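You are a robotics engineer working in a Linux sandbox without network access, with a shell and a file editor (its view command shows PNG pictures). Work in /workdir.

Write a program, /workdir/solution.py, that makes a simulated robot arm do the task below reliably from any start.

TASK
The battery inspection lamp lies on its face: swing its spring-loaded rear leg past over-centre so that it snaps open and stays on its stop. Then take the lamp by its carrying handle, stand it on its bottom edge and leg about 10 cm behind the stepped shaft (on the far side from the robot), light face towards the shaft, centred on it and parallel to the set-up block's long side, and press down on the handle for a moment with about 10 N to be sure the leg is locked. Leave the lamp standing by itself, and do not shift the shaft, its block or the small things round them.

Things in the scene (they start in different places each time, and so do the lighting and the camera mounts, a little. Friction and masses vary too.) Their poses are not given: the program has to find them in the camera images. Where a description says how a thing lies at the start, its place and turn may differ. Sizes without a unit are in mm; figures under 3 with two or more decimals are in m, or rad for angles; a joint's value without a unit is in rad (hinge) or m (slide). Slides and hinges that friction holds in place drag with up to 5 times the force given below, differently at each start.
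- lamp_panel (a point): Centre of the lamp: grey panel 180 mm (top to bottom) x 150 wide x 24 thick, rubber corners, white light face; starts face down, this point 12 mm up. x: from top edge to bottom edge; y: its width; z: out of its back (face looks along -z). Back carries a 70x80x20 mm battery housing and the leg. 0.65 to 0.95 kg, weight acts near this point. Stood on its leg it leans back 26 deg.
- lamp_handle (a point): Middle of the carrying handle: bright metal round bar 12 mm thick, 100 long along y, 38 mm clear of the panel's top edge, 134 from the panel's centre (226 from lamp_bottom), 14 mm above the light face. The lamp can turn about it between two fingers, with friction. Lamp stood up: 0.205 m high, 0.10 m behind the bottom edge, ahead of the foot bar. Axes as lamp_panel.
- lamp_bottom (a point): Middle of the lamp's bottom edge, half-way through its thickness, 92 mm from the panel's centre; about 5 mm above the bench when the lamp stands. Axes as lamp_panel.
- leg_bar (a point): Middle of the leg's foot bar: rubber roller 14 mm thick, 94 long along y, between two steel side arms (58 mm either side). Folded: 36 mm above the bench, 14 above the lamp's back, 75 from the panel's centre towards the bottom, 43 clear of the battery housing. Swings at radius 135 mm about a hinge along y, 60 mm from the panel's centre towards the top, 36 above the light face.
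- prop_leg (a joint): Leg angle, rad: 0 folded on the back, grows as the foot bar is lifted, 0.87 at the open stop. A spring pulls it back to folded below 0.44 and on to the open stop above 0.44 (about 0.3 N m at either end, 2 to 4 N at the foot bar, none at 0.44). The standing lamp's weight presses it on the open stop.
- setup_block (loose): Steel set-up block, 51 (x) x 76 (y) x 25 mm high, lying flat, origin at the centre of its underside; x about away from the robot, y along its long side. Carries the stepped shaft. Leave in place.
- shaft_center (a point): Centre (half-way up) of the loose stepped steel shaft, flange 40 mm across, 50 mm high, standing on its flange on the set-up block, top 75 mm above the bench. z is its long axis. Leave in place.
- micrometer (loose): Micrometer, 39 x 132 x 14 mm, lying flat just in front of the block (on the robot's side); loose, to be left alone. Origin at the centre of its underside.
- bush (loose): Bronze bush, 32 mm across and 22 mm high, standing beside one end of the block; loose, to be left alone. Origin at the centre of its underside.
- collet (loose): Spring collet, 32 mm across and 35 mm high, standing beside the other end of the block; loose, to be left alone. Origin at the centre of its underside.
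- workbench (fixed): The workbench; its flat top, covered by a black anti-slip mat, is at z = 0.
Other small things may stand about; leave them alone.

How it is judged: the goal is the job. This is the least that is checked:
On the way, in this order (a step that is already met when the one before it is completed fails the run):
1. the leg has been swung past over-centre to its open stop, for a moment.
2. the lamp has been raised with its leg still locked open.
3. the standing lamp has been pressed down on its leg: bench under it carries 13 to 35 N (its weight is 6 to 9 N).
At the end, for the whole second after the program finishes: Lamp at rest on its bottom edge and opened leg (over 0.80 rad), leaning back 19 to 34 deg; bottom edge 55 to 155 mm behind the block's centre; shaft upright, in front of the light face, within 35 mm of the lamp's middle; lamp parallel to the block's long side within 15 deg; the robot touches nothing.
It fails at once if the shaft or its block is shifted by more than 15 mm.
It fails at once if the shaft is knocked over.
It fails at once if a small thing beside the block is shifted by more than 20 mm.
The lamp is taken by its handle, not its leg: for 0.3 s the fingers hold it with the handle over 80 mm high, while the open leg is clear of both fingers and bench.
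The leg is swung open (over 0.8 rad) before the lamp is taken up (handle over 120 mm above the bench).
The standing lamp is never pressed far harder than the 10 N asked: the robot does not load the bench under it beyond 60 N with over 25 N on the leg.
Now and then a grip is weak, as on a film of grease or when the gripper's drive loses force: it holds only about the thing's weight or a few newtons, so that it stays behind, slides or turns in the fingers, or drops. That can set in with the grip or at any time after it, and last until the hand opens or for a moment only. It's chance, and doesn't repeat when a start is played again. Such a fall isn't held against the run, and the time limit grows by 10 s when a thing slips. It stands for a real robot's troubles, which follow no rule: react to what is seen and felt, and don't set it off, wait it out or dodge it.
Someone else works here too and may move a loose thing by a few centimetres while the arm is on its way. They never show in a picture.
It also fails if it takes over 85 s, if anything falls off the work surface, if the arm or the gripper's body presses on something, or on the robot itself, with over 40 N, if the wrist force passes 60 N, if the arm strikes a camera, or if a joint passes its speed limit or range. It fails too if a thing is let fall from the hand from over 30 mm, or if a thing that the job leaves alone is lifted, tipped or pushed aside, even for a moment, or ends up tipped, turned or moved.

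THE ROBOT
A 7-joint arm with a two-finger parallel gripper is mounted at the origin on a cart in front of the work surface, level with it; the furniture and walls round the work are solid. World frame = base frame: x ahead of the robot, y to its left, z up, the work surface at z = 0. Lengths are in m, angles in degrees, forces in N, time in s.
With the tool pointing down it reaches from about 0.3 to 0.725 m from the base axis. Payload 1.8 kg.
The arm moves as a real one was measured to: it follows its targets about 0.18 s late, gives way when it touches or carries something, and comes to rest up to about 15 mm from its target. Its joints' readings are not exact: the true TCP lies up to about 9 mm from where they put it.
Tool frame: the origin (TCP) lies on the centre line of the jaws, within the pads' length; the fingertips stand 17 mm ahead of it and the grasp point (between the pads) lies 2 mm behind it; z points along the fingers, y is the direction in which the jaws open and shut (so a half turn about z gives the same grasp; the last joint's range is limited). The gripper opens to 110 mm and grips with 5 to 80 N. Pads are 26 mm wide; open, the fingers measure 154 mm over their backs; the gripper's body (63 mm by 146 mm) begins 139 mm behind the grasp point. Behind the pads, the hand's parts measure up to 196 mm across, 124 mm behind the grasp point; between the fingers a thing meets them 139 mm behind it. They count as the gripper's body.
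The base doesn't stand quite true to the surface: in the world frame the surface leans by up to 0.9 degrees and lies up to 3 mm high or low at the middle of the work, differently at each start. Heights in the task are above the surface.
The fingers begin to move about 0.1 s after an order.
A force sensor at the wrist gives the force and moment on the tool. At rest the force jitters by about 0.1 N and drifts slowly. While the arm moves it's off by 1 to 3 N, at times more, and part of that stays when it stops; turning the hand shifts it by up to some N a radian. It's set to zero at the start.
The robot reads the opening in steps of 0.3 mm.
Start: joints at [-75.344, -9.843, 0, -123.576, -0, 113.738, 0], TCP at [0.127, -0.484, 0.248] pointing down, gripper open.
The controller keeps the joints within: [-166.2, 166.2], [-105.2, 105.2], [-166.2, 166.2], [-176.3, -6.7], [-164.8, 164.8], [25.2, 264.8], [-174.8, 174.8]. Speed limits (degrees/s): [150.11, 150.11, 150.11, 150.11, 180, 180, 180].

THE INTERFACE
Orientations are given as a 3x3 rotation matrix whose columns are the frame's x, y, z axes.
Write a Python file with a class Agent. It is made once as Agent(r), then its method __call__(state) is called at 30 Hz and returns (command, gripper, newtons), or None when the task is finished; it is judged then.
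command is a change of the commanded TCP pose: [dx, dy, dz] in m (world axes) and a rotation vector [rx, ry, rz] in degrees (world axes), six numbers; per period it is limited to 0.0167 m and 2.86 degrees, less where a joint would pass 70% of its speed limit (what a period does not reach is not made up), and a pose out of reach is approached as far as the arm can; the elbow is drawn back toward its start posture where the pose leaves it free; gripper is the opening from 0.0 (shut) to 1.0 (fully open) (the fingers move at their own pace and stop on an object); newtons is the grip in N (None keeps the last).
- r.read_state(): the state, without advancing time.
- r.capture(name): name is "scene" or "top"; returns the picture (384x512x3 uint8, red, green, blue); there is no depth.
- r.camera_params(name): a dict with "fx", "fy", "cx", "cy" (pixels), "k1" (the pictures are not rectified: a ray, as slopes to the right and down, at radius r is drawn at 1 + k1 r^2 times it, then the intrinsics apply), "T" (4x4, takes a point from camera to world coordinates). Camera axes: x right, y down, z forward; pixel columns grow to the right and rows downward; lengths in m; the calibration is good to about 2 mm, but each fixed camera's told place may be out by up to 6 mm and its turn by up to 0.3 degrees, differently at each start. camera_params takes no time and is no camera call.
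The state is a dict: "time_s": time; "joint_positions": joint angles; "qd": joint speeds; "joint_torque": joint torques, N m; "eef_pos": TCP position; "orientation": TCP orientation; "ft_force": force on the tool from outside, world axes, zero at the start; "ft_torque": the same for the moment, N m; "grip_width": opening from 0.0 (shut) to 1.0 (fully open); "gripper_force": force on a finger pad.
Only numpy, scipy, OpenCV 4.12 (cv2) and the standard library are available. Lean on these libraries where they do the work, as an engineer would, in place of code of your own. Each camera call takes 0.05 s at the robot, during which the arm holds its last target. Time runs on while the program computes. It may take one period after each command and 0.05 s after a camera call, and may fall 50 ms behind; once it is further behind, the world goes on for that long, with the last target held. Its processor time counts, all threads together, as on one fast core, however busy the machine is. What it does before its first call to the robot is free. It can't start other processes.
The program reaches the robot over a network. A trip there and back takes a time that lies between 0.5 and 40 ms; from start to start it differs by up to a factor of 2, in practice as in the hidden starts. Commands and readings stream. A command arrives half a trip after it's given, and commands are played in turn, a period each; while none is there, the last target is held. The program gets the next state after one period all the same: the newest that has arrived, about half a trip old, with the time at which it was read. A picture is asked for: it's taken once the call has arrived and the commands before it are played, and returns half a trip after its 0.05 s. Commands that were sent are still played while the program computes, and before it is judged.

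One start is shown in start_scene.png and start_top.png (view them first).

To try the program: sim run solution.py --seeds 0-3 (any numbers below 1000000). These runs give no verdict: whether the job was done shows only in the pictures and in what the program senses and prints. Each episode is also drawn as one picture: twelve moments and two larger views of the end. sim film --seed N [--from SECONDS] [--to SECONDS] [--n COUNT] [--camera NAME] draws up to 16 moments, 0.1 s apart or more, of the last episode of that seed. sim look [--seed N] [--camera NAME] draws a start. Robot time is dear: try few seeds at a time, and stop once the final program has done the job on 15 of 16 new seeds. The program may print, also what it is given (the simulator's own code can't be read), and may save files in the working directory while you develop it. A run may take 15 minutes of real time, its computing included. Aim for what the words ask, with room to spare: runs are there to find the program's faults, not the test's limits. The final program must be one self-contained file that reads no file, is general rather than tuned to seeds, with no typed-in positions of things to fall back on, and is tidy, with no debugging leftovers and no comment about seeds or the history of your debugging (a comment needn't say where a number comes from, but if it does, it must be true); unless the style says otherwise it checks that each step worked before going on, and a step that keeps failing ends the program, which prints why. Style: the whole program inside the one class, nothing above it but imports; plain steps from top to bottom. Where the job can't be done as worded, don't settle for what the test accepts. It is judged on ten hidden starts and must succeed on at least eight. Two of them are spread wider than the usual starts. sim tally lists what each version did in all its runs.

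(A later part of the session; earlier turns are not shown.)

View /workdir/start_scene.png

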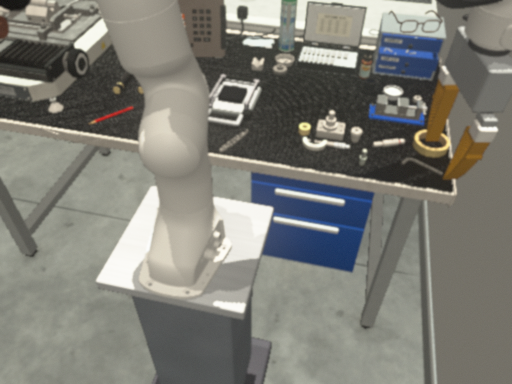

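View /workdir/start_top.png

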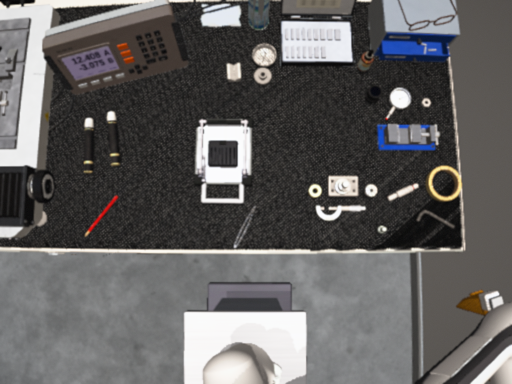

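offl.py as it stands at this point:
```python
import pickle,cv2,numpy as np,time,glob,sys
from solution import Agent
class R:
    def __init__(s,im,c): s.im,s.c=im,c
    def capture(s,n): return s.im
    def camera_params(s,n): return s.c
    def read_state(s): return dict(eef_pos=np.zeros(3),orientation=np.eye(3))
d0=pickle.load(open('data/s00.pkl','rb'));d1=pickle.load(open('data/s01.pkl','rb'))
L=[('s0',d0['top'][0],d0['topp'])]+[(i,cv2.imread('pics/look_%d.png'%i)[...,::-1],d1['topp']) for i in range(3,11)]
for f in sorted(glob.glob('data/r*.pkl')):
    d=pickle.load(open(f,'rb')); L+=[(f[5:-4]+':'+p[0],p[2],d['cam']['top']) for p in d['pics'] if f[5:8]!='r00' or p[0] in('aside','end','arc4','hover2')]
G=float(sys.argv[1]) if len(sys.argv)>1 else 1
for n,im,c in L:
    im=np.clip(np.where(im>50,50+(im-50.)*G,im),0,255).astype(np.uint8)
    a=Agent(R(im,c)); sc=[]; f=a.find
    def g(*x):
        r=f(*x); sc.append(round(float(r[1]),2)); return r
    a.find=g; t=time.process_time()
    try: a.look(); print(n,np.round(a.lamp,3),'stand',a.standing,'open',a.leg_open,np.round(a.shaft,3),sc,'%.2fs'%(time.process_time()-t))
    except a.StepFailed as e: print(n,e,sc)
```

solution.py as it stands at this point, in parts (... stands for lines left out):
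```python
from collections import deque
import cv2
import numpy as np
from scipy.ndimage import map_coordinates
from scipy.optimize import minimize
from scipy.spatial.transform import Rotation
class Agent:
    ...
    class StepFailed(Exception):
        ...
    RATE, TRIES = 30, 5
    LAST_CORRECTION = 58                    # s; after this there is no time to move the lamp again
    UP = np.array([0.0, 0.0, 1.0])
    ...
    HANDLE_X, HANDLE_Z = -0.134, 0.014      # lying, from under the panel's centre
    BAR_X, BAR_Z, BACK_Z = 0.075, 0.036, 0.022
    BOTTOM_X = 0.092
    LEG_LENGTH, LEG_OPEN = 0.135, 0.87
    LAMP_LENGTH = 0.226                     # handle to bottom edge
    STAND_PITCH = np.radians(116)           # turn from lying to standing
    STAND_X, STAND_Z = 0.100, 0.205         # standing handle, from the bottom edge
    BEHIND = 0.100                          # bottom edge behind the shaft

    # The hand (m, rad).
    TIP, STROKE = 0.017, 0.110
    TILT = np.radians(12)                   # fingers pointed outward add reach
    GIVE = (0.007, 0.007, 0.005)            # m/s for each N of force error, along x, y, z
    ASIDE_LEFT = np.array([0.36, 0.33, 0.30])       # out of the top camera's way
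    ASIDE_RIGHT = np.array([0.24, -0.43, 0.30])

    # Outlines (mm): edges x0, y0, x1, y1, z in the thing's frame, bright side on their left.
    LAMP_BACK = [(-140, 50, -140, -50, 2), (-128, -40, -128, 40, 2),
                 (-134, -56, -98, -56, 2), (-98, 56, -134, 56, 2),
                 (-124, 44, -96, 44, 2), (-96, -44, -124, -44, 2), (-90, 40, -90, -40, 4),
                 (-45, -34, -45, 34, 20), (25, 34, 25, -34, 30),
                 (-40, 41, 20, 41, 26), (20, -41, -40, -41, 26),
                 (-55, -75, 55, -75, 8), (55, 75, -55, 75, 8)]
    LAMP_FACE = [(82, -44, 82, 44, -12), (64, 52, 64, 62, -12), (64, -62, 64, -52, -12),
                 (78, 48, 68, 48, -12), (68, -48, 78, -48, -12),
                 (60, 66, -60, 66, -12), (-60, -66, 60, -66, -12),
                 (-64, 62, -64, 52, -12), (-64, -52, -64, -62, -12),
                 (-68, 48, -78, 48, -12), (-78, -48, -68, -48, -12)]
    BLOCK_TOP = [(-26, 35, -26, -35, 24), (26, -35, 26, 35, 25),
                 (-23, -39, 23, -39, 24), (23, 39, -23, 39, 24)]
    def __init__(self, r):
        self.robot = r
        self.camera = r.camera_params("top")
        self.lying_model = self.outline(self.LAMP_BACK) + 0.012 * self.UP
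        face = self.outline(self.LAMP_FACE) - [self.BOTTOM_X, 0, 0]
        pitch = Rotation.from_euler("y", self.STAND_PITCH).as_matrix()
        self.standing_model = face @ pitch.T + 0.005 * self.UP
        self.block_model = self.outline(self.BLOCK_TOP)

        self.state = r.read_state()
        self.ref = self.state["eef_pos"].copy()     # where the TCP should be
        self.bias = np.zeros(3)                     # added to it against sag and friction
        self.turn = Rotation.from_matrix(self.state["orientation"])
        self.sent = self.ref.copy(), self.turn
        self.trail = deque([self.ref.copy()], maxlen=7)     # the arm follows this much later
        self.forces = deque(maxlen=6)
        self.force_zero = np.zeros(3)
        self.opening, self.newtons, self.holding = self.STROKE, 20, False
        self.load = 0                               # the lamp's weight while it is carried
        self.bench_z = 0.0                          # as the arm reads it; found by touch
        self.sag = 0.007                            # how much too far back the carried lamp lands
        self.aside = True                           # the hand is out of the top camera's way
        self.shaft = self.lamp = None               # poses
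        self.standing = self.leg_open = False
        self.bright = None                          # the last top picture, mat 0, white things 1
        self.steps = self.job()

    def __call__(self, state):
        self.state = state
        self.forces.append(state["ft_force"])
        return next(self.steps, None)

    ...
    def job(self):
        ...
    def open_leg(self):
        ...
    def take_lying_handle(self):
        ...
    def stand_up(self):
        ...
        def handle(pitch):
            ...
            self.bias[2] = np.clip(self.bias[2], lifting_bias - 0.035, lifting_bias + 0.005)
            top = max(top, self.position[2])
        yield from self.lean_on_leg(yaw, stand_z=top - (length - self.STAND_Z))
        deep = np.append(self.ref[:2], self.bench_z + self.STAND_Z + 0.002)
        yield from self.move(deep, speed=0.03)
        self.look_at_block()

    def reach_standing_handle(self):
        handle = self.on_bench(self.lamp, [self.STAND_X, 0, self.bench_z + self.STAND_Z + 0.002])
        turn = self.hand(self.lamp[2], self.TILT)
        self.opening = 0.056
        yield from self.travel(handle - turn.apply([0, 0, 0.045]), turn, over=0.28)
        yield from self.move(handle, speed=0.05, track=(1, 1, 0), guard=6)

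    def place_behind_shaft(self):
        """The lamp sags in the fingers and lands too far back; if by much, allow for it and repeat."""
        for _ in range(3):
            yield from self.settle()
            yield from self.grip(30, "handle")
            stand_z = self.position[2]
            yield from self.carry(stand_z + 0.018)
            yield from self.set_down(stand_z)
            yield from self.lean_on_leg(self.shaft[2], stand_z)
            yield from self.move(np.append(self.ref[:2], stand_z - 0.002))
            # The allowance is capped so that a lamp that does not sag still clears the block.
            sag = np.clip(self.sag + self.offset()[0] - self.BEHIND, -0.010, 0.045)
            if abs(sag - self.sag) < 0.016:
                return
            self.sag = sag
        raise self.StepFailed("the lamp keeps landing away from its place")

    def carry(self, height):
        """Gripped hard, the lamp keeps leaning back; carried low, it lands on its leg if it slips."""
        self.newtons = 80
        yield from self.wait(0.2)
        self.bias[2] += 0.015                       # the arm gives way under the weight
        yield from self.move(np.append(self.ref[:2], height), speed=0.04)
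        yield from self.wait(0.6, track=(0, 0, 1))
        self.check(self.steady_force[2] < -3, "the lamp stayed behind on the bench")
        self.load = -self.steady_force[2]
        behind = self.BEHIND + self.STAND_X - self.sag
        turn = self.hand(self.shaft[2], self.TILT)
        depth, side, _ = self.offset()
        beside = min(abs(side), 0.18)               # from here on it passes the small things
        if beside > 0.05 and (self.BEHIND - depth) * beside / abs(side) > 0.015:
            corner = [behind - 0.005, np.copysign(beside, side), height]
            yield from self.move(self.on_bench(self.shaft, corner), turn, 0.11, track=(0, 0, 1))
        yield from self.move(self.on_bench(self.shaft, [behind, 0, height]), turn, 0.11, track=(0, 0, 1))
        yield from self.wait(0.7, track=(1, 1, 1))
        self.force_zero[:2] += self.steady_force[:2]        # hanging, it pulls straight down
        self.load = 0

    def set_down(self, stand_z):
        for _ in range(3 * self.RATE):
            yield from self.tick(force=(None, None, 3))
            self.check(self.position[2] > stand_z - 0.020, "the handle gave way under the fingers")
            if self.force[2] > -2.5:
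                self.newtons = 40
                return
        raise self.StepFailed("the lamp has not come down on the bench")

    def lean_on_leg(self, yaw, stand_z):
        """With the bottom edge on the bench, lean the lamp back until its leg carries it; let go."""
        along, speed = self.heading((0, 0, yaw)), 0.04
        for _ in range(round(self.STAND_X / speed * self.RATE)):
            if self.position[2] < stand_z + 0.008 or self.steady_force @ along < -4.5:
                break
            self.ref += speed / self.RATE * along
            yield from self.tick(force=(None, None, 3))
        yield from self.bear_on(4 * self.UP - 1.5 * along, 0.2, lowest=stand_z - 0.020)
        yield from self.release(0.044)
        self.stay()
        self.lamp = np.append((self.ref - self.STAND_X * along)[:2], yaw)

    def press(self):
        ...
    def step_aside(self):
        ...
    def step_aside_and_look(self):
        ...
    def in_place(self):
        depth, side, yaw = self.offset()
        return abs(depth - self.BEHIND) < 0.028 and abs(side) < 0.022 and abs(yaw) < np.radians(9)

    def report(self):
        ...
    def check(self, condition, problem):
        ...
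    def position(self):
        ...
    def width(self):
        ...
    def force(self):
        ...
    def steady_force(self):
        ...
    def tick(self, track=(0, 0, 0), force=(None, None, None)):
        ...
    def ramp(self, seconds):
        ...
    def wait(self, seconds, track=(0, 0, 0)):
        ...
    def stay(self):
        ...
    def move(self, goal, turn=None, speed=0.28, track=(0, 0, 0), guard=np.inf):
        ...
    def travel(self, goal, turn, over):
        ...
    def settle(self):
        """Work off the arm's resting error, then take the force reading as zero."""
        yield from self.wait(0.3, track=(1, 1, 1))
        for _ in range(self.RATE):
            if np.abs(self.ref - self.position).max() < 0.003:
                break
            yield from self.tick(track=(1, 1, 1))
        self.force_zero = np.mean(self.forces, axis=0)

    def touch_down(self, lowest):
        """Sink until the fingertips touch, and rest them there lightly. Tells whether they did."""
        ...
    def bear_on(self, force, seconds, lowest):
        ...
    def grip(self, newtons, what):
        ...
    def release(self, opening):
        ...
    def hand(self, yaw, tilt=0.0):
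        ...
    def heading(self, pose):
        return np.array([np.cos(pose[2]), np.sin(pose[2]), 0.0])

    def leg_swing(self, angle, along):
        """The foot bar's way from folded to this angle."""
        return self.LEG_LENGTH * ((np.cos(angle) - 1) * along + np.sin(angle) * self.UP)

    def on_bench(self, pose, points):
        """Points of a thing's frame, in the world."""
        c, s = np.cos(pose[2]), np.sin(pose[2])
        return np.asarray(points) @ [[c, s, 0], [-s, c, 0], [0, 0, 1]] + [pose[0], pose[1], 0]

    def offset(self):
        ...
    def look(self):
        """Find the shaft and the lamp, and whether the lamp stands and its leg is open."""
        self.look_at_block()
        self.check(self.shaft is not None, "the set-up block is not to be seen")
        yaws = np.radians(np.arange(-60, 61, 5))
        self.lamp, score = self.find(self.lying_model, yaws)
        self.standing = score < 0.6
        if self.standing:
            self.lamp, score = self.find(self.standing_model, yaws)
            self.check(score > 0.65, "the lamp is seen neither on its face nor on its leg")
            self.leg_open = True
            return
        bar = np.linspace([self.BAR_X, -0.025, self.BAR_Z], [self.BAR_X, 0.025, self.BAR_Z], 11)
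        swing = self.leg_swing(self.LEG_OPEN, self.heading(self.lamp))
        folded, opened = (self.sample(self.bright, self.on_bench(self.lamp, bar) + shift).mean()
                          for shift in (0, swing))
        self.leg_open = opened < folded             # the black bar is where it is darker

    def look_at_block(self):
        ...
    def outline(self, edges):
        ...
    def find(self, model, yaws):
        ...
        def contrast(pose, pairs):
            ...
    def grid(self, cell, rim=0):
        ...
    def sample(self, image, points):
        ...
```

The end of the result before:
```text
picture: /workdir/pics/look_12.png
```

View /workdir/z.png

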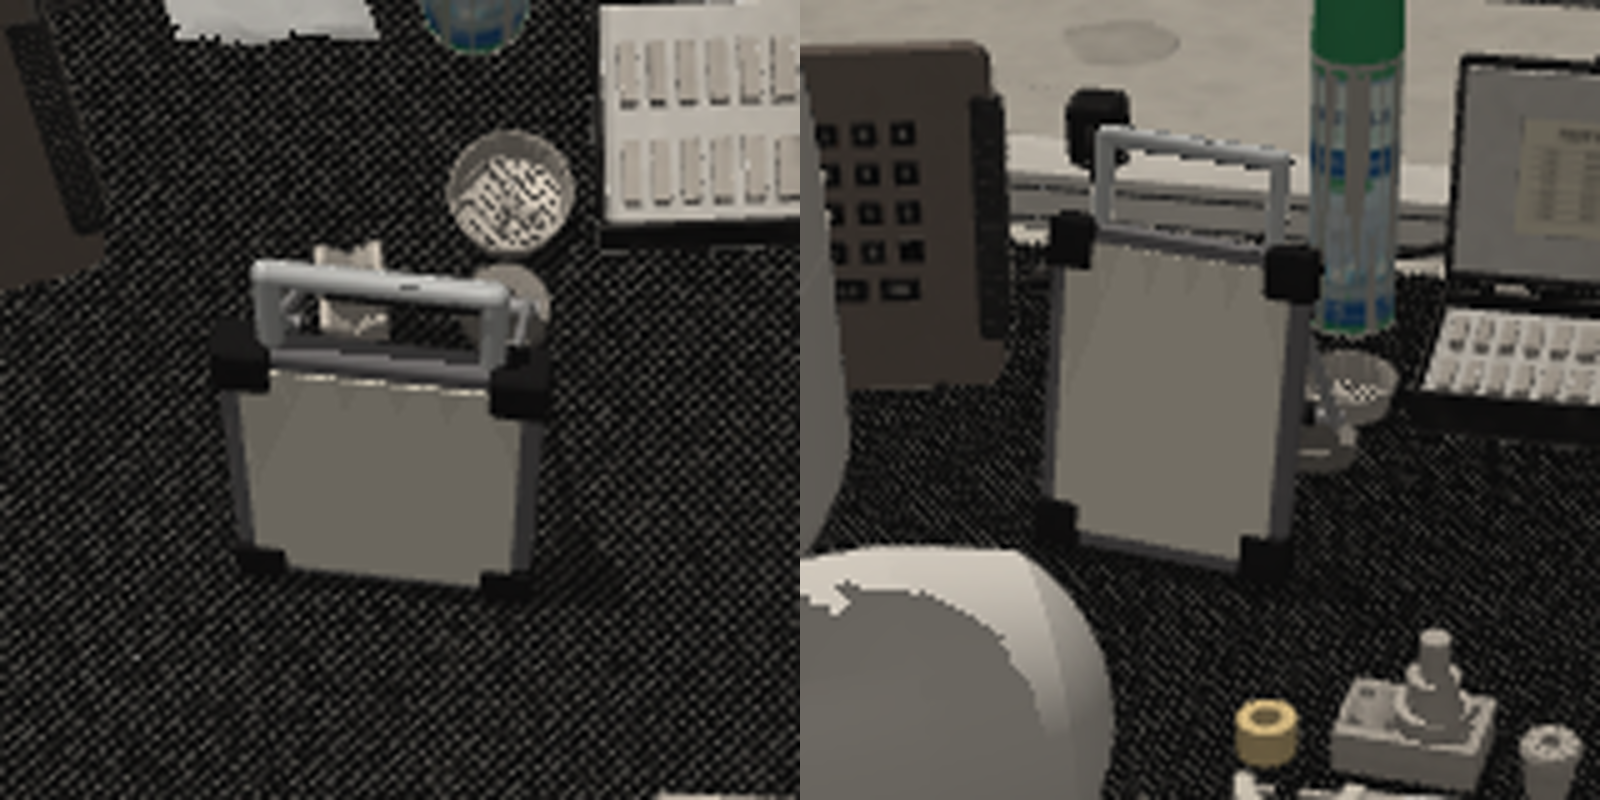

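```bash
cd /workdir; python3 - <<'E'
import pickle,numpy as np,glob
ax=lambda s:-s['orientation'][:,0]
for f in sorted(glob.glob('data/r*.pkl'))[4:]+['data/r03.pkl'][:0]:
    d=pickle.load(open(f,'rb'))['log']; tags=[e[0] for e in d]
    for i in range(1,len(d)):
        if tags[i].endswith('/carry') and not tags[i-1].endswith('/carry'):
            j=i
            while tags[j].endswith('/carry'): j+=1
            if not tags[j].endswith('set_down'): continue
            k=j
            while tags[k].endswith('set_down') or tags[k].endswith('lean_on_leg'): k+=1
            g=i-17
            z=[e[1] for e in d[g-6:g]]
            m0=np.mean([s['ft_torque']@ax(s) for s in z]); f0=np.mean([s['ft_force'][2] for s in z])
            out=[]
            for a in (i+32,j-8):
                c=[e[1] for e in d[a:a+6]]; m=np.mean([s['ft_torque']@ax(s) for s in c])-m0; W=f0-np.mean([s['ft_force'][2] for s in c])
                h=np.cross(ax(c[3]),[0,0,1]); h/=np.linalg.norm(h)
                zt=c[3]['orientation'][:,2]@h
                out+=[W,(.315*zt-m/W)*226/134*1e3]
            e=(d[k][1]['eef_pos']-d[j][1]['eef_pos'])@h*1e3
            print(f[6:-4],'w %.1f'%(d[j][1]['grip_width']*110),'W %.1f ahead %.0f | W %.1f ahead %.0f'%tuple(out),' true ahead %.0f'%(100-e),'dz %.0f'%((d[i+37][1]['eef_pos'][2]-d[i][1]['eef_pos'][2])*1e3))
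E
```

```text
107894 w 2.6 W 8.4 ahead 52 | W 8.8 ahead 53  true ahead 63 dz 13
212721 w 7.0 W 7.8 ahead 68 | W 7.9 ahead 68  true ahead 89 dz 14
341091 w 7.0 W 9.0 ahead 71 | W 9.6 ahead 67  true ahead 79 dz 13
433286 w 7.7 W 7.9 ahead 26 | W 8.3 ahead 35  true ahead 57 dz 13
433286 w 7.7 W 8.4 ahead 40 | W 9.2 ahead 56  true ahead 46 dz 14
45559 w 7.0 W 6.5 ahead 66 | W 6.5 ahead 77  true ahead 91 dz 17
727362 w 2.6 W 8.6 ahead 33 | W 8.9 ahead 48  true ahead 60 dz 13
727362 w 2.8 W 9.0 ahead 51 | W 9.4 ahead 42  true ahead 53 dz 14
727386 w 7.0 W 8.3 ahead 73 | W 8.0 ahead 72  true ahead 86 dz 14
727674 w 7.0 W 9.1 ahead 77 | W 9.3 ahead 88  true ahead 86 dz 12
729691 w 7.0 W 6.3 ahead 62 | W 5.9 ahead 72  true ahead 89 dz 17
860197 w 7.0 W 8.3 ahead 70 | W 8.3 ahead 71  true ahead 80 dz 13
862080 w 7.0 W 7.5 ahead 53 | W 7.8 ahead 71  true ahead 93 dz 15
```

```bash
cd /workdir; python3 - <<'E'
import pickle,numpy as np,glob
ax=lambda s:-s['orientation'][:,0]
R=[]
for f in sorted(glob.glob('data/r*.pkl'))[4:]:
    d=pickle.load(open(f,'rb'))['log']; tags=[e[0] for e in d]
    for i in range(1,len(d)):
        if tags[i].endswith('/carry') and not tags[i-1].endswith('/carry'):
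            j=i
            while tags[j].endswith('/carry'): j+=1
            if not tags[j].endswith('set_down'): continue
            k=j
            while tags[k].endswith('set_down') or tags[k].endswith('lean_on_leg'): k+=1
            g=i-17
            z=[e[1] for e in d[g-6:g]]
            m0=np.mean([s['ft_torque']@ax(s) for s in z]); f0=np.mean([s['ft_force'][2] for s in z])
            out=[]
            for a,b in ((i+30,i+38),(i+34,i+46),(i+38,j-21),(j-40,j-21),(j-15,j)):
                c=[e[1] for e in d[a:b]]; m=np.mean([s['ft_torque']@ax(s) for s in c])-m0; W=f0-np.mean([s['ft_force'][2] for s in c])
                zt=np.mean([np.hypot(*s['orientation'][:2,2]) for s in c])
                out+=[(.315*zt-m/W)*226/134*1e3]
            h=np.cross(ax(c[3]),[0,0,1]); h/=np.linalg.norm(h)
            t=100-(d[k][1]['eef_pos']-d[j][1]['eef_pos'])@h*1e3
            R.append(t-np.array(out)); print(f[6:-4],round(t),np.round(R[-1]))
print(np.mean(R,0),np.std(R,0))
E
```

```text
107894 63 [13.  8.  8.  6. 11.]
212721 89 [20. 20. 21. 24. 23.]
341091 79 [ 7. 12.  8.  6. 17.]
433286 57 [35. 20. 11. 20. 29.]
433286 46 [  8.   2. -27. -30.  15.]
45559 91 [24. 26. 23. 18. 17.]
727362 60 [32. 20. 18. 24. 19.]
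727362 53 [  1.  -1. -25. -22.  25.]
727386 86 [12. 14. 12. 14. 19.]
727674 86 [ 6. 14. 12.  8.  4.]
729691 89 [28. 28. 26. 24. 21.]
860197 80 [ 9. 12.  8.  4. 10.]
862080 93 [40. 43. 32. 24. 28.]
[17.92800952 16.70890656  9.73111639  9.16406495 18.41041032] [11.95460879 11.17597052 16.87930645 16.7532312   6.9111663 ]
```

```bash
cd /workdir; cp solution.py v_prev.py; python3 - <<'E'
s=open('solution.py').read()
def rep(a,b):
    global s
    assert s.count(a)==1,a
    s=s.replace(a,b)
a=s.index("    def reach_standing_handle"); b=s.index("    def set_down(self")
s=s[:a]+'''    def reach_standing_handle(self):
        back, height = self.handle_from_edge(self.pitch)
        handle = self.on_bench(self.lamp, [back, 0, self.bench_z + height + 0.002])
        turn = self.hand(self.lamp[2], self.TILT)
        self.opening = 0.056
        yield from self.travel(handle - turn.apply([0, 0, 0.045]), turn, over=0.29)
        yield from self.move(handle, speed=0.05, track=(1, 1, 0), guard=6)

    def place_behind_shaft(self):
        """Carry the lamp to its place and stand it there; repeat if it lands too near or far."""
        behind = self.BEHIND
        for _ in range(3):
            yield from self.settle()
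            yield from self.grip(30, "handle")
            stand_z = self.position[2] + self.STAND_Z - self.handle_from_edge(self.pitch)[1]
            yield from self.carry(behind, max(stand_z + 0.018, self.position[2] + 0.012))
            yield from self.set_down(stand_z)
            yield from self.lean_on_leg(self.shaft[2], stand_z)
            yield from self.move(np.append(self.ref[:2], stand_z - 0.002))
            too_far = self.offset()[0] - self.BEHIND
            if abs(too_far) < 0.020:
                return
            behind = np.clip(behind - too_far, self.BEHIND - 0.02, self.BEHIND + 0.02)
        raise self.StepFailed("the lamp keeps landing away from its place")

    def carry(self, behind, height):
        """Gripped hard, the lamp keeps leaning back; carried low, it lands on its leg if it slips."""
        self.newtons = 80
        yield from self.wait(0.2)
        self.bias[2] += 0.015                       # the arm gives way under the weight
        yield from self.move(np.append(self.ref[:2], height), speed=0.04)
        yield from self.wait(0.9, track=(0, 0, 1))
        self.check(self.steady_force[2] < -3, "the lamp stayed behind on the bench")
        self.load = -self.steady_force[2]
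        turn = self.hand(self.shaft[2], self.TILT)

        def bring_edge_to(depth, side):
            goal = self.on_bench(self.shaft, [depth + ahead, side, height])
            yield from self.move(goal, turn, speed=0.11, track=(0, 0, 1))

        ahead = self.edge_ahead()
        depth, side, _ = self.offset()
        beside = min(abs(side), 0.18)               # from here on it passes the small things
        if beside > 0.05 and (self.BEHIND - depth) * beside / abs(side) > 0.02:
            yield from bring_edge_to(self.BEHIND - 0.02, np.copysign(beside, side))
        yield from bring_edge_to(behind, 0)
        yield from self.wait(0.7, track=(1, 1, 1))
        if abs(self.edge_ahead() - ahead) > 0.008:
            ahead = self.edge_ahead()
            yield from bring_edge_to(behind, 0)
            yield from self.wait(0.6, track=(1, 1, 1))
        self.force_zero[:2] += self.steady_force[:2]        # hanging, it pulls straight down
        self.load = 0

    def edge_ahead(self):
        """How far in front of the handle the bottom edge hangs, from the weight's moment."""
        moment = np.mean(self.moments) - self.moment_zero
        handle_out = self.SENSOR * np.hypot(*self.state["orientation"][:2, 2])
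        weight_ahead = handle_out - moment / self.load + self.WEIGHT_BACK
        return np.clip(weight_ahead * self.LAMP_LENGTH / -self.HANDLE_X, 0, 0.092)

'''+s[b:]
rep('''        self.lamp = np.append((self.ref - self.STAND_X * along)[:2], yaw)
''','''        self.lamp = np.append((self.ref - self.STAND_X * along)[:2], yaw)
        self.pitch = self.STAND_PITCH
''')
rep('''        return abs(depth - self.BEHIND) < 0.028 and abs(side) < 0.022 and abs(yaw) < np.radians(9)
''','''        return (abs(depth - self.BEHIND) < 0.028 and abs(side) < 0.022 and abs(yaw) < np.radians(9)
                and self.pitch > self.STAND_PITCH - np.radians(6))
''')
rep('''        self.force_zero = np.mean(self.forces, axis=0)

    def touch''','''        self.force_zero = np.mean(self.forces, axis=0)
        self.moment_zero = np.mean(list(self.moments)[-6:])

    def touch''')
rep('''        self.forces.append(state["ft_force"])
''','''        self.forces.append(state["ft_force"])
        self.moments.append(-state["ft_torque"] @ state["orientation"][:, 0])
''')
rep('''        self.force_zero = np.zeros(3)
''','''        self.moments = deque(maxlen=15)             # about the axis of the handle
        self.force_zero, self.moment_zero = np.zeros(3), 0.0
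''')
rep('''        self.sag = 0.007                            # how much too far back the carried lamp lands
''','')
rep('''        self.standing = self.leg_open = False
''','''        self.standing = self.leg_open = False
        self.pitch = self.STAND_PITCH               # of the standing lamp
''')
rep('''        pitch = Rotation.from_euler("y", self.STAND_PITCH).as_matrix()
        self.standing_model = face @ pitch.T + 0.005 * self.UP
''','''        self.standing_models = {                    # from on its leg to bolt upright
            pitch: face @ Rotation.from_euler("y", pitch).as_matrix().T + 0.005 * self.UP
            for pitch in self.STAND_PITCH - np.radians(np.arange(0, 25, 4))}
''')
rep('''            self.lamp, score = self.find(self.standing_model, yaws)
            self.check(score > 0.65, "the lamp is seen neither on its face nor on its leg")
''','''            best = 0
            for pitch, model in self.standing_models.items():
                pose, score = self.find(model, yaws)
                if score > best + 0.03:
                    best, self.lamp, self.pitch = score, pose, pitch
                if best > 0.94:
                    break
            self.check(best > 0.65, "the lamp is seen neither on its face nor standing")
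''')
rep('''    BEHIND = 0.100 ''','''    WEIGHT_BACK = 0.011                     # the weight acts this far behind the panel's plane
    BEHIND = 0.100 ''')
rep('''    TIP, STROKE = 0.017, 0.110
''','''    TIP, STROKE = 0.017, 0.110
    SENSOR = 0.315                          # from the TCP up to the force sensor
''')
rep('''    def on_bench(self''','''    def handle_from_edge(self, pitch):
        """How far behind the bottom edge and how high the handle is at this pitch."""
        return -self.LAMP_LENGTH * np.cos(pitch), self.LAMP_LENGTH * np.sin(pitch) + 0.002

    def on_bench(self''')
s=s.replace("the weight acts this far behind the panel's plane","allowance for the leg's and battery's weight")
open('solution.py','w').write(s)
t=open('offl.py').read().replace("'open',a.leg_open","'open',a.leg_open,round(np.degrees(a.pitch))")
open('offl.py','w').write(t)
E
python3 offl.py | grep -v "stand False" | cut -c1-170;cat solution.py devtail.py > dev.py; sed 's/self.newtons = 80/self.newtons = 30/' dev.py > dev_soft.py; sim run dev_soft.py --seeds 102 | cut -c1-130
```

```text
r00:arc4 the lamp is seen neither on its face nor standing [1.0, 0.28, 0.35, 0.4, 0.47, 0.42, 0.47, 0.41, 0.46]
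r00:end [ 0.709 -0.187 -0.008] stand True open True 108 [0.422 0.207 0.174] [1.0, 0.29, 0.87, 0.9, 1.0] 0.66s
r01:23 [0.517 0.219 0.096] stand True open True 116 [ 0.422 -0.256 -0.201] [1.0, 0.31, 0.78, 0.73, 0.71, 0.7, 0.64, 0.49, 0.66] 1.31s
r01:26 [0.527 0.22  0.08 ] stand True open True 116 [ 0.422 -0.256 -0.199] [1.0, 0.33, 1.0] 0.36s
r01:33 [0.529 0.22  0.075] stand True open True 116 [ 0.422 -0.256 -0.201] [1.0, 0.33, 0.98] 0.35s
r01:39 [0.531 0.221 0.074] stand True open True 116 [ 0.422 -0.256 -0.199] [1.0, 0.33, 0.98] 0.35s
r01:45 [0.533 0.221 0.065] stand True open True 116 [ 0.422 -0.256 -0.197] [1.0, 0.33, 0.99] 0.35s
r01:52 [0.535 0.222 0.063] stand True open True 116 [ 0.422 -0.256 -0.199] [1.0, 0.33, 1.0] 0.36s
r02:22 [0.522 0.219 0.094] stand True open True 116 [ 0.422 -0.256 -0.201] [1.0, 0.31, 0.78, 0.73, 0.74, 0.72, 0.64, 0.5, 0.66] 1.28s
r02:37 [ 0.532 -0.275 -0.242] stand True open True 116 [ 0.422 -0.256 -0.198] [1.0, 0.34, 1.0] 0.35s
r03:24 [ 0.541  0.167 -0.194] stand True open True 116 [ 0.484 -0.203 -0.17 ] [1.0, 0.32, 0.68, 0.58, 0.65, 0.55, 0.48, 0.48, 0.53] 1.27s
r03:39 [ 0.583 -0.219 -0.188] stand True open True 116 [ 0.484 -0.202 -0.169] [1.0, 0.33, 1.0] 0.35s
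r107894:31 [ 0.522  0.197 -0.131] stand True open True 116 [ 0.419 -0.159 -0.186] [1.0, 0.38, 0.77, 0.71, 0.47, 0.52, 0.5, 0.52, 0.59] 1.28s
r107894:45 [ 0.541 -0.176 -0.213] stand True open True 116 [ 0.419 -0.16  -0.186] [1.0, 0.34, 1.0] 0.35s
r107894:55 [ 0.541 -0.176 -0.214] stand True open True 116 [ 0.419 -0.16  -0.186] [1.0, 0.34, 1.0] 0.36s
r212721:24 [ 0.541  0.113 -0.216] stand True open True 116 [ 0.417 -0.207 -0.18 ] [1.0, 0.3, 0.71, 0.65, 0.65, 0.66, 0.52, 0.52, 0.57] 1.27s
r212721:31 [ 0.531 -0.087 -0.196] stand True open True 116 [ 0.417 -0.208 -0.185] [1.0, 0.33, 1.0] 0.36s
r212721:47 [ 0.51  -0.225 -0.202] stand True open True 116 [ 0.417 -0.208 -0.185] [1.0, 0.34, 1.0] 0.35s
r341091:23 [ 0.535  0.226 -0.223] stand True open True 116 [ 0.421 -0.184 -0.164] [1.0, 0.28, 0.8, 0.73, 0.57, 0.58, 0.66, 0.48, 0.46] 1.27s
r341091:38 [ 0.534 -0.201 -0.194] stand True open True 116 [ 0.421 -0.184 -0.164] [1.0, 0.3, 1.0] 0.36s
r433286:24 the lamp is seen neither on its face nor standing [1.0, 0.33, 0.43, 0.47, 0.43, 0.42, 0.6, 0.59, 0.55]
r433286:32 [ 0.555  0.122 -0.053] stand True open True 116 [ 0.439  0.155 -0.089] [1.0, 0.33, 1.0] 0.35s
r433286:55 [ 0.539  0.148 -0.083] stand True open True 116 [ 0.439  0.155 -0.089] [1.0, 0.33, 1.0] 0.35s
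r45559:35 the set-up block is not to be seen [0.64]
r45559:49 [0.539 0.213 0.17 ] stand True open True 116 [0.445 0.195 0.149] [1.0, 0.31, 0.97] 0.35s
r727362:27 the lamp is seen neither on its face nor standing [1.0, 0.43, 0.45, 0.45, 0.45, 0.5, 0.54, 0.47, 0.57]
r727362:32 [ 0.55  -0.058 -0.254] stand True open True 116 [ 0.454  0.205 -0.102] [1.0, 0.35, 1.0] 0.34s
r727362:56 [ 0.553  0.194 -0.088] stand True open True 116 [ 0.454  0.205 -0.102] [1.0, 0.35, 1.0] 0.35s
r727386:24 [ 0.54   0.113 -0.219] stand True open True 116 [ 0.417 -0.207 -0.18 ] [1.0, 0.3, 0.71, 0.65, 0.65, 0.66, 0.52, 0.52, 0.57] 0.82s
r727386:38 [ 0.514 -0.221 -0.186] stand True open True 116 [ 0.417 -0.208 -0.185] [1.0, 0.32, 1.0] 0.22s
r727674:24 the lamp is seen neither on its face nor standing [1.0, 0.31, 0.49, 0.51, 0.51, 0.47, 0.55, 0.51, 0.5]
r727674:39 [ 0.602  0.14  -0.137] stand True open True 116 [ 0.5    0.155 -0.134] [1.0, 0.32, 1.0] 0.22s
r729691:26 the set-up block is not to be seen [0.62]
r729691:39 [0.541 0.213 0.17 ] stand True open True 116 [0.445 0.195 0.152] [1.0, 0.33, 0.98] 0.23s
r860197:25 [ 0.525  0.197 -0.106] stand True open True 116 [ 0.419 -0.16  -0.186] [1.0, 0.38, 0.78, 0.73, 0.47, 0.52, 0.5, 0.52, 0.59] 0.83s
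r860197:40 [ 0.523 -0.174 -0.208] stand True open True 116 [ 0.419 -0.16  -0.186] [1.0, 0.34, 1.0] 0.23s
r862080:32 the lamp is seen neither on its face nor standing [1.0, 0.3, 0.43, 0.45, 0.47, 0.51, 0.59, 0.64, 0.61]
r862080:46 [ 0.596  0.141 -0.053] stand True open True 116 [ 0.501  0.144 -0.059] [1.0, 0.28, 1.0] 0.23s
seed 102: ran (49.15 s, 0.3 s of it while the program computed)
  peaks (forces smoothed over 0.04 s; joint_speed as a share of its limit): {'wrist_N': 11.27, 'joint_speed': 0.36}; upsets: ['lam
  printed:
       find 183 [0.619 0.091 0.026] 1.0
      0.0 open_leg/travel                        [ 127. -484.  249.] b [0. 0. 0.] F [0. 0. 0.] w 110.1
      4.3 open_leg/touch_down                    [695.  92.  75.] b [2. 2. 3.] F [0.2 0.4 0.1] w 44.1
      6.2 open_leg/grip                          [703.  94.  45.] b [-4.  3. -0.] F [ 1.4 -0.2  0.4] w 44.1
    Try 1 failed at 6.8 s: the fingers missed the foot bar.
       find 183 [0.588 0.099 0.024] 1.0
      9.6 open_leg/travel                        [367. 332. 302.] b [0. 0. 0.] F [-0.4  0.3 -0.2] w 55.9
     12.4 open_leg/touch_down                    [664. 101.  74.] b [1. 4. 2.] F [ 0.1 -0.1  0. ] w 44.1
     14.3 open_leg/grip                          [664. 101.  39.] b [ 1.  2. -1.] F [-0.8  0.2  1.8] w 44.1
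     14.8 open_leg/tick                          [662. 101.  40.] b [ 1.  2. -1.] F [-0.6 -0.5  0.8] w 11.6
     16.8 open_leg/release                       [635. 100. 125.] b [ 1.  2. -1.] F [-0.2 -1.5 -1. ] w 11.3
       find 183 [0.591 0.1   0.021] 1.0
     19.2 take_lying_handle/travel               [367. 332. 302.] b [0. 0. 0.] F [-0.  -0.1 -0.1] w 75.0
     22.0 take_lying_handle/touch_down           [457.  97.  52.] b [2. 3. 4.] F [0.1 0.1 0. ] w 42.0
     24.0 take_lying_handle/grip                 [458.  97.  17.] b [-1.  2.  1.] F [-0.9 -0.4  1.9] w 42.0
     24.5 stand_up/tick                          [457.  97.  17.] b [-1.  2.  1.] F [-0.4 -0.5  0.7] w 8.3
     29.8 stand_up/lean_on_leg                   [637. 100. 216.] b [ 17.   3. -13.] F [ 1.  -3.1  2.5] w 8.3
     32.2 stand_up/move                          [640.  96. 210.] b [0. 0. 0.] F [-0.3 -0.3 -0.1] w 43.8
     32.6 place_behind_shaft/settle              [640.  97. 209.] b [-0. -0. -0.] F [-0.5 -0.2 -0.1] w 44.1
     33.0 place_behind_shaft/grip                [640.  97. 208.] b [ 0. -1. -1.] F [-0.1 -0.   0.1] w 44.1
     33.6 place_behind_shaft/carry               [642.  97. 208.] b [ 0. -1. -1.] F [ 1.1 -0.3 -0.8] w 8.5
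     38.4 place_behind_shaft/set_down            [ 676. -172.  226.] b [11.  0. 18.] F [-0.   0.2 -8.2] w 8.5
     39.3 place_behind_shaft/lean_on_leg         [ 684. -173.  211.] b [ 12.   0. -17.] F [ 0.8  0.3 -1.6] w 8.5
     40.9 place_behind_shaft/move                [ 697. -173.  197.] b [0. 0. 0.] F [0.1 0.1 0.2] w 43.8
     41.3 press/settle                           [ 697. -173.  198.] b [-0. -0.  0.] F [-0.6 -0.1 -0.3] w 44.1
     41.6 press/grip                             [ 699. -173.  203.] b [-1. -0.  3.] F [-0.2 -0.1 -0.1] w 44.1
     42.1 press/bear_on                          [ 698. -173.  205.] b [-1. -0.  1.] F [ 0.   0.2 -0.5] w 8.3
     44.1 press/tick                             [ 698. -173.  204.] b [-12.   3. -23.] F [ 0.  0. 10.] w 8.3
     44.7 press/release                          [ 698. -173.  205.] b [-9.  2. -4.] F [ 1.2 -0.5  2.7] w 8.3
       find 92 [ 0.604 -0.159 -0.11 ] 1.0
    The lamp stands 101 mm behind the shaft, 8 mm off centre and -1.4 deg off parallel.
    Done: the lamp is in its place and its leg has held.
    saved 900308
seed 102 drawn, picture: /workdir/pics/film_29_102.png
1 run
```

```bash
cd /workdir; (cat dev.py; cat <<'E'

_B = Agent
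class Agent(_B):
    done = False
    def tick(s, track=(0,0,0), force=(None,None,None)):
        if not s.done and s.tag=='stand_up/tick' and np.hypot(*s.turn.as_matrix()[:2,2]) > np.sin(np.radians(12*.68)):
            s.done = True
            for _ in range(25): yield from super().tick(track, force)
            raise s.StepFailed('injected')
        yield from super().tick(track, force)
E
) > i4.py; sim run i4.py --seeds 12 | grep -E "seed|peaks|Try|The lamp|Done|Stop|saved|find|place_|reach"
```

```text
seed 12: ran (43.58 s, 0.47 s of it while the program computed)
  peaks (forces smoothed over 0.04 s; joint_speed as a share of its limit): {'wrist_N': 9.84, 'joint_speed': 0.37}
       find 183 [ 0.575 -0.162 -0.194] 1.0
       find 183 [ 0.575 -0.162 -0.198] 1.0
    Try 1 failed at 21.8 s: injected.
       find 92 [ 0.532 -0.153 -0.199] 1.0
     24.4 reach_standing_handle/travel           [ 241. -424.  298.] b [0. 0. 0.] F [-0.7 -0.7  0.4] w 55.9
     26.9 reach_standing_handle/move             [ 619. -168.  251.] b [ 2. -2. -3.] F [ 0.  -0.1  0.2] w 55.9
     27.8 place_behind_shaft/settle              [ 629. -172.  213.] b [ 2. -4. -3.] F [-1.   0.3 -0.2] w 55.9
     28.1 place_behind_shaft/grip                [ 631. -173.  207.] b [ 2. -4. -2.] F [0.  0.  0.4] w 55.9
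     28.7 place_behind_shaft/carry               [ 631. -174.  207.] b [ 2. -4. -2.] F [ 1.1  0.  -0.7] w 8.5
     33.7 place_behind_shaft/set_down            [687. 127. 225.] b [11. -1. 20.] F [ 0.   0.1 -9. ] w 7.0
     34.7 place_behind_shaft/lean_on_leg         [694. 124. 208.] b [ 12.  -2. -19.] F [ 0.7 -1.5 -2.5] w 7.0
     35.7 place_behind_shaft/move                [700. 121. 201.] b [0. 0. 0.] F [-0.3 -0.3  0.1] w 43.8
       find 92 [ 0.597  0.135 -0.135] 1.0
    The lamp stands 99 mm behind the shaft, -6 mm off centre and -0.1 deg off parallel.
    Done: the lamp is in its place and its leg has held.
    saved 10329
seed 12 drawn, picture: /workdir/pics/film_30_12.png
```

```bash
cd /workdir; sim run solution.py --seeds 200-207 | grep -v -e printed -e drawn
```

```text
seed 200: ran (41.66 s, 0.36 s of it while the program computed)
  peaks (forces smoothed over 0.04 s; joint_speed as a share of its limit): {'wrist_N': 12.54, 'joint_speed': 0.38}
    The lamp stands 94 mm behind the shaft, 6 mm off centre and -1.2 deg off parallel.
    Done: the lamp is in its place and its leg has held.
seed 201: ran (39.53 s, 0.56 s of it while the program computed)
  peaks (forces smoothed over 0.04 s; joint_speed as a share of its limit): {'wrist_N': 10.53, 'joint_speed': 0.35}
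    The lamp stands 98 mm behind the shaft, 10 mm off centre and -1.3 deg off parallel.
    Done: the lamp is in its place and its leg has held.
seed 202: ran (39.53 s, 0.39 s of it while the program computed)
  peaks (forces smoothed over 0.04 s; joint_speed as a share of its limit): {'wrist_N': 10.33, 'joint_speed': 0.35}
    The lamp stands 96 mm behind the shaft, 8 mm off centre and -0.5 deg off parallel.
    Done: the lamp is in its place and its leg has held.
seed 203: ran (41.33 s, 1.05 s of it while the program computed)
  peaks (forces smoothed over 0.04 s; joint_speed as a share of its limit): {'wrist_N': 9.98, 'joint_speed': 0.41}; upsets: ['lamp was moved 23 mm at 4.0 s']
    The lamp stands 97 mm behind the shaft, 9 mm off centre and -0.8 deg off parallel.
    Done: the lamp is in its place and its leg has held.
seed 204: ran (42.15 s, 0.27 s of it while the program computed)
  peaks (forces smoothed over 0.04 s; joint_speed as a share of its limit): {'wrist_N': 11.99, 'joint_speed': 0.41}
    The lamp stands 95 mm behind the shaft, 12 mm off centre and -2.6 deg off parallel.
    Done: the lamp is in its place and its leg has held.
seed 205: ran (58.53 s, 1.16 s of it while the program computed)
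  peaks (forces smoothed over 0.04 s; joint_speed as a share of its limit): {'wrist_N': 10.39, 'joint_speed': 0.42}; upsets: ['lamp was moved 21 mm at 2.7 s']
    Try 1 failed at 25.1 s: the lamp slipped out of the fingers.
    Try 2 failed at 44.4 s: the handle gave way under the fingers.
    The lamp stands 97 mm behind the shaft, -1 mm off centre and -5.0 deg off parallel.
    Done: the lamp is in its place and its leg has held.
seed 206: ran (41.05 s, 0.44 s of it while the program computed)
  peaks (forces smoothed over 0.04 s; joint_speed as a share of its limit): {'wrist_N': 11.15, 'joint_speed': 0.38}; upsets: ['lamp was moved 22 mm at 3.9 s']
    The lamp stands 102 mm behind the shaft, 6 mm off centre and 0.0 deg off parallel.
    Done: the lamp is in its place and its leg has held.
seed 207: ran (58.49 s, 0.54 s of it while the program computed)
  peaks (forces smoothed over 0.04 s; joint_speed as a share of its limit): {'wrist_N': 10.29, 'joint_speed': 0.37}; upsets: ['lamp was moved 16 mm at 1.9 s']
    Try 1 failed at 6.0 s: the fingers missed the foot bar.
    Try 2 failed at 36.1 s: the lamp has sunk on to the bench.
    The lamp stands 86 mm behind the shaft, 4 mm off centre and -2.3 deg off parallel.
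    Done: the lamp is in its place and its leg has held.
8 run
```

```bash
cd /workdir; sim run solution.py --seeds 208-215 | grep -v -e printed -e drawn; sim tally; python3 -c "
import cv2,glob,numpy as np
o=[]
for s in range(200,216):
    a=cv2.imread(sorted(glob.glob('pics/film_*_%d.png'%s))[-1]); t=cv2.resize(a[700:990,110:510],None,fx=1.15,fy=1.15); cv2.putText(t,str(s),(5,320),0,.8,(0,255,0),2); o.append(t)
cv2.imwrite('m.png',np.vstack([np.hstack(o[i:i+4]) for i in range(0,16,4)]))"
```

View /workdir/m.png

```text
seed 208: ran (41.21 s, 0.67 s of it while the program computed)
  peaks (forces smoothed over 0.04 s; joint_speed as a share of its limit): {'wrist_N': 11.19, 'joint_speed': 0.36}
    The lamp stands 97 mm behind the shaft, 12 mm off centre and -1.0 deg off parallel.
    Done: the lamp is in its place and its leg has held.
seed 209: ran (40.21 s, 0.62 s of it while the program computed)
  peaks (forces smoothed over 0.04 s; joint_speed as a share of its limit): {'wrist_N': 10.16, 'joint_speed': 0.32}
    The lamp stands 95 mm behind the shaft, 2 mm off centre and -0.5 deg off parallel.
    Done: the lamp is in its place and its leg has held.
seed 210: ran (48.48 s, 0.47 s of it while the program computed)
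  peaks (forces smoothed over 0.04 s; joint_speed as a share of its limit): {'wrist_N': 13.88, 'joint_speed': 0.32}; upsets: ['lamp was moved 23 mm at 1.5 s']
    Try 1 failed at 5.6 s: the fingers missed the foot bar.
    The lamp stands 101 mm behind the shaft, 1 mm off centre and 0.4 deg off parallel.
    Done: the lamp is in its place and its leg has held.
seed 211: ran (54.38 s, 0.53 s of it while the program computed)
  peaks (forces smoothed over 0.04 s; joint_speed as a share of its limit): {'wrist_N': 11.28, 'joint_speed': 0.39}; upsets: ['lamp was moved 22 mm at 3.7 s']
    Try 1 failed at 6.4 s: the fingers missed the foot bar.
    The lamp stands 107 mm behind the shaft, 9 mm off centre and -1.4 deg off parallel.
    Done: the lamp is in its place and its leg has held.
seed 212: ran (38.95 s, 0.37 s of it while the program computed)
  peaks (forces smoothed over 0.04 s; joint_speed as a share of its limit): {'wrist_N': 9.72, 'joint_speed': 0.32}
    The lamp stands 95 mm behind the shaft, 6 mm off centre and -0.2 deg off parallel.
    Done: the lamp is in its place and its leg has held.
seed 213: ran (50.9 s, 0.47 s of it while the program computed)
  peaks (forces smoothed over 0.04 s; joint_speed as a share of its limit): {'wrist_N': 10.52, 'joint_speed': 0.37}
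    Try 1 failed at 17.3 s: the lamp slipped out of the fingers.
    The lamp stands 101 mm behind the shaft, 6 mm off centre and -0.1 deg off parallel.
    Done: the lamp is in its place and its leg has held.
seed 214: ran (47.55 s, 0.4 s of it while the program computed)
  peaks (forces smoothed over 0.04 s; joint_speed as a share of its limit): {'wrist_N': 13.1, 'joint_speed': 0.39}; upsets: ['lamp was moved 24 mm at 2.1 s']
    Try 1 failed at 5.9 s: the fingers missed the foot bar.
    The lamp stands 90 mm behind the shaft, 9 mm off centre and -0.7 deg off parallel.
    Done: the lamp is in its place and its leg has held.
seed 215: ran (46.4 s, 0.36 s of it while the program computed)
  peaks (forces smoothed over 0.04 s; joint_speed as a share of its limit): {'wrist_N': 10.87, 'joint_speed': 0.37}; upsets: ['lamp was moved 25 mm at 2.2 s']
    The lamp stands 97 mm behind the shaft, 6 mm off centre and -1.0 deg off parallel.
    Done: the lamp is in its place and its leg has held.
8 run
versions 1-3: 4 runs
version 4, dev.py: 1 runs, on seeds 0; peak wrist force 12 N, highest fall 0 mm, largest shift of a thing to be left alone 0 mm
version 5, dev.py: 4 runs, on seeds 1-4; peak wrist force 12 N, highest fall 0 mm, largest shift of a thing to be left alone 0 mm
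version 6, dev.py: 1 runs, on seeds 2; peak wrist force 11 N, highest fall 0 mm, largest shift of a thing to be left alone 0 mm
version 7, dev_soft.py: 1 runs, on seeds 5; peak wrist force 13 N, highest fall 0 mm, largest shift of a thing to be left alone 0 mm
version 8, dev.py: 6 runs, on seeds 11-16; peak wrist force 12 N, highest fall 0 mm, largest shift of a thing to be left alone 0 mm
version 9, i1.py: 1 runs, on seeds 14; peak wrist force 13 N, highest fall 96 mm, largest shift of a thing to be left alone 0 mm
version 10, i2.py: 1 runs, on seeds 15; peak wrist force 10 N, highest fall 65 mm, largest shift of a thing to be left alone 0 mm
version 11, i3.py: 1 runs, on seeds 11; peak wrist force 10 N, highest fall 3 mm, largest shift of a thing to be left alone 0 mm
version 12, solution.py: 8 runs, on seeds 100-107; peak wrist force 13 N, highest fall 2 mm, largest shift of a thing to be left alone 0 mm
version 13, dev_soft.py: 1 runs, on seeds 102; peak wrist force 11 N, highest fall 0 mm, largest shift of a thing to be left alone 0 mm
version 14, i4.py: 1 runs, on seeds 12; peak wrist force 10 N, highest fall 2 mm, largest shift of a thing to be left alone 0 mm
version 15, solution.py as it stands: 16 runs, on seeds 200-215; peak wrist force 14 N, highest fall 2 mm, largest shift of a thing to be left alone 0 mm
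```

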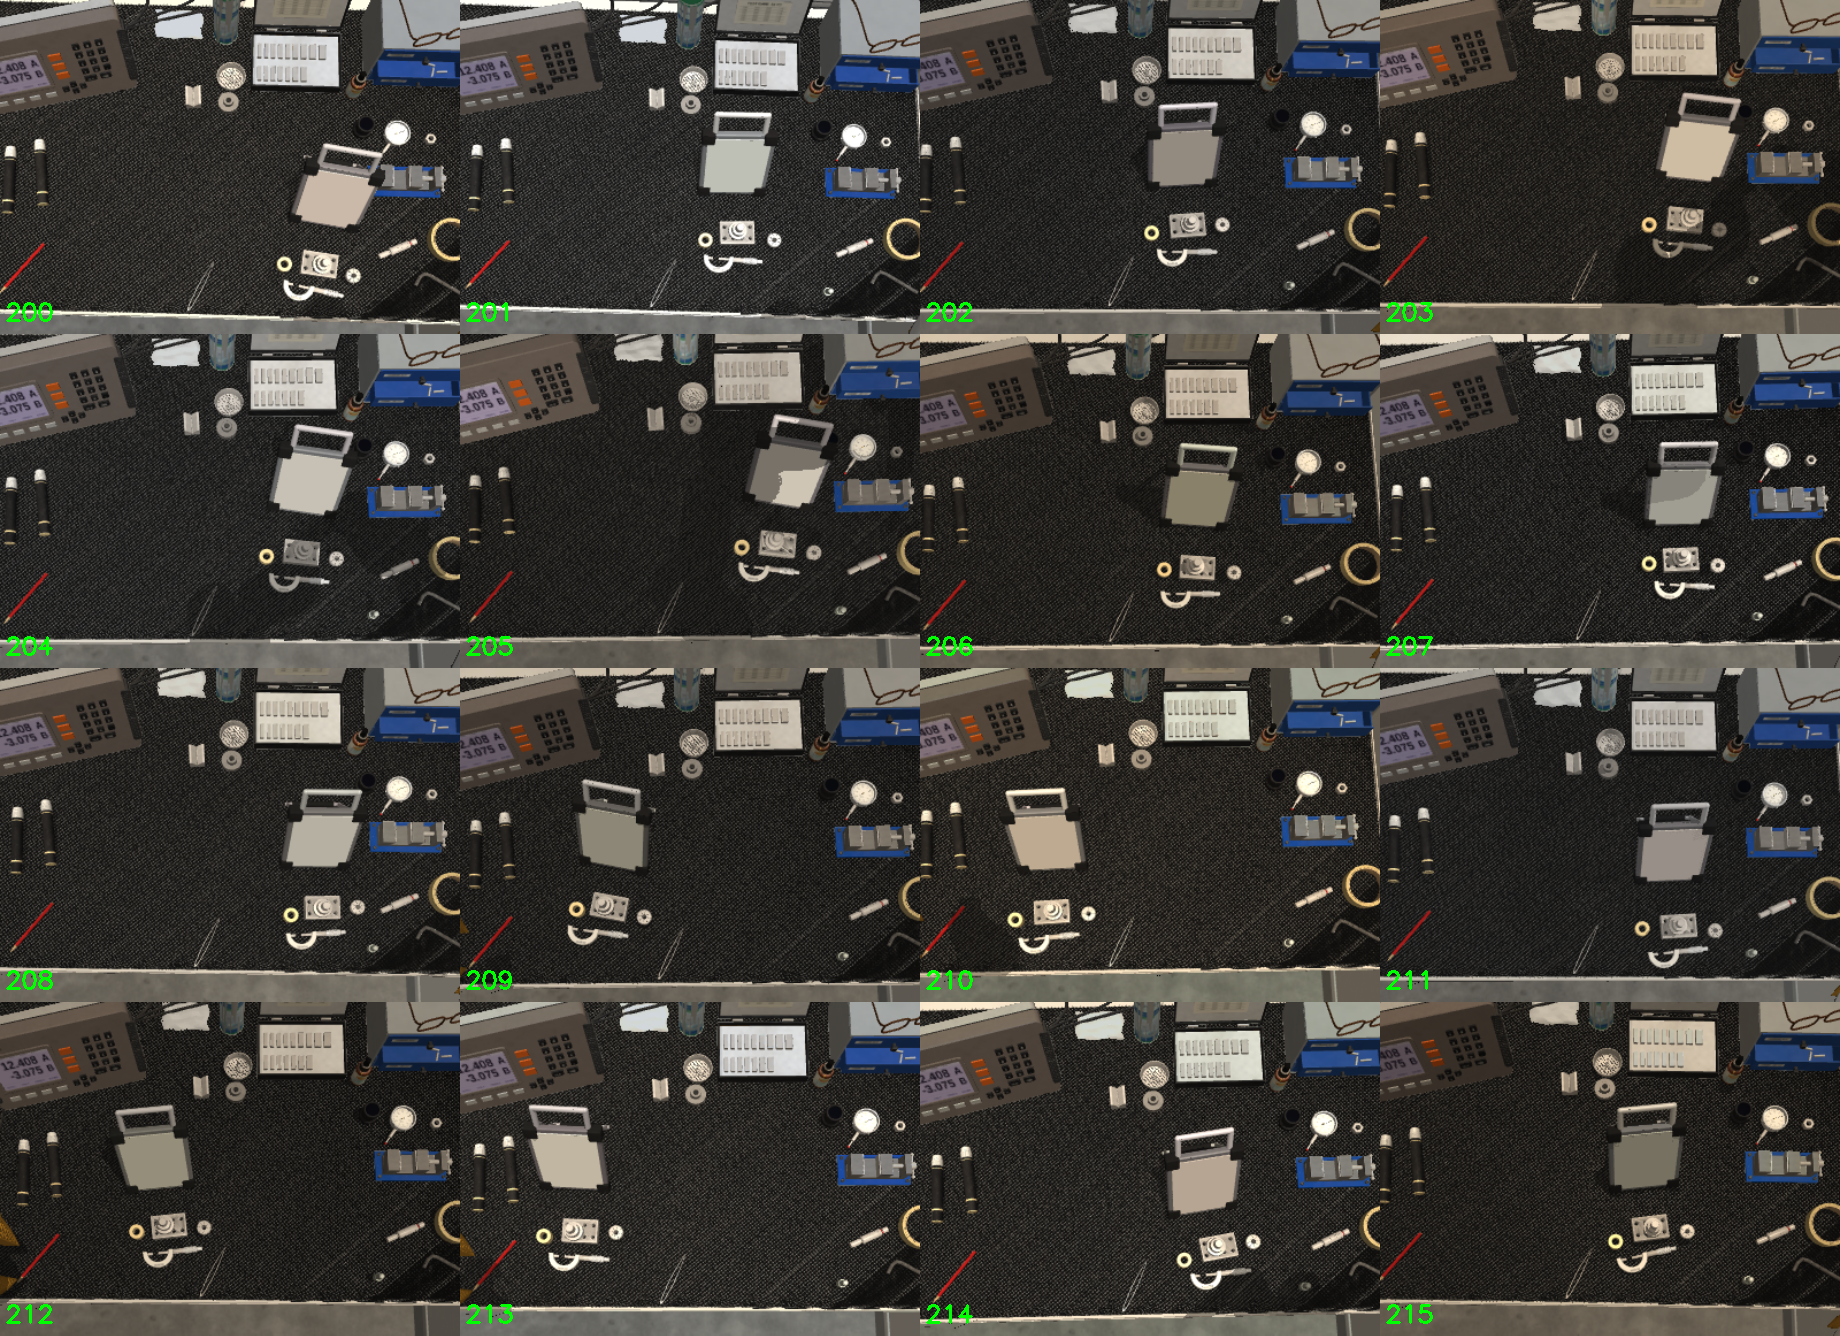

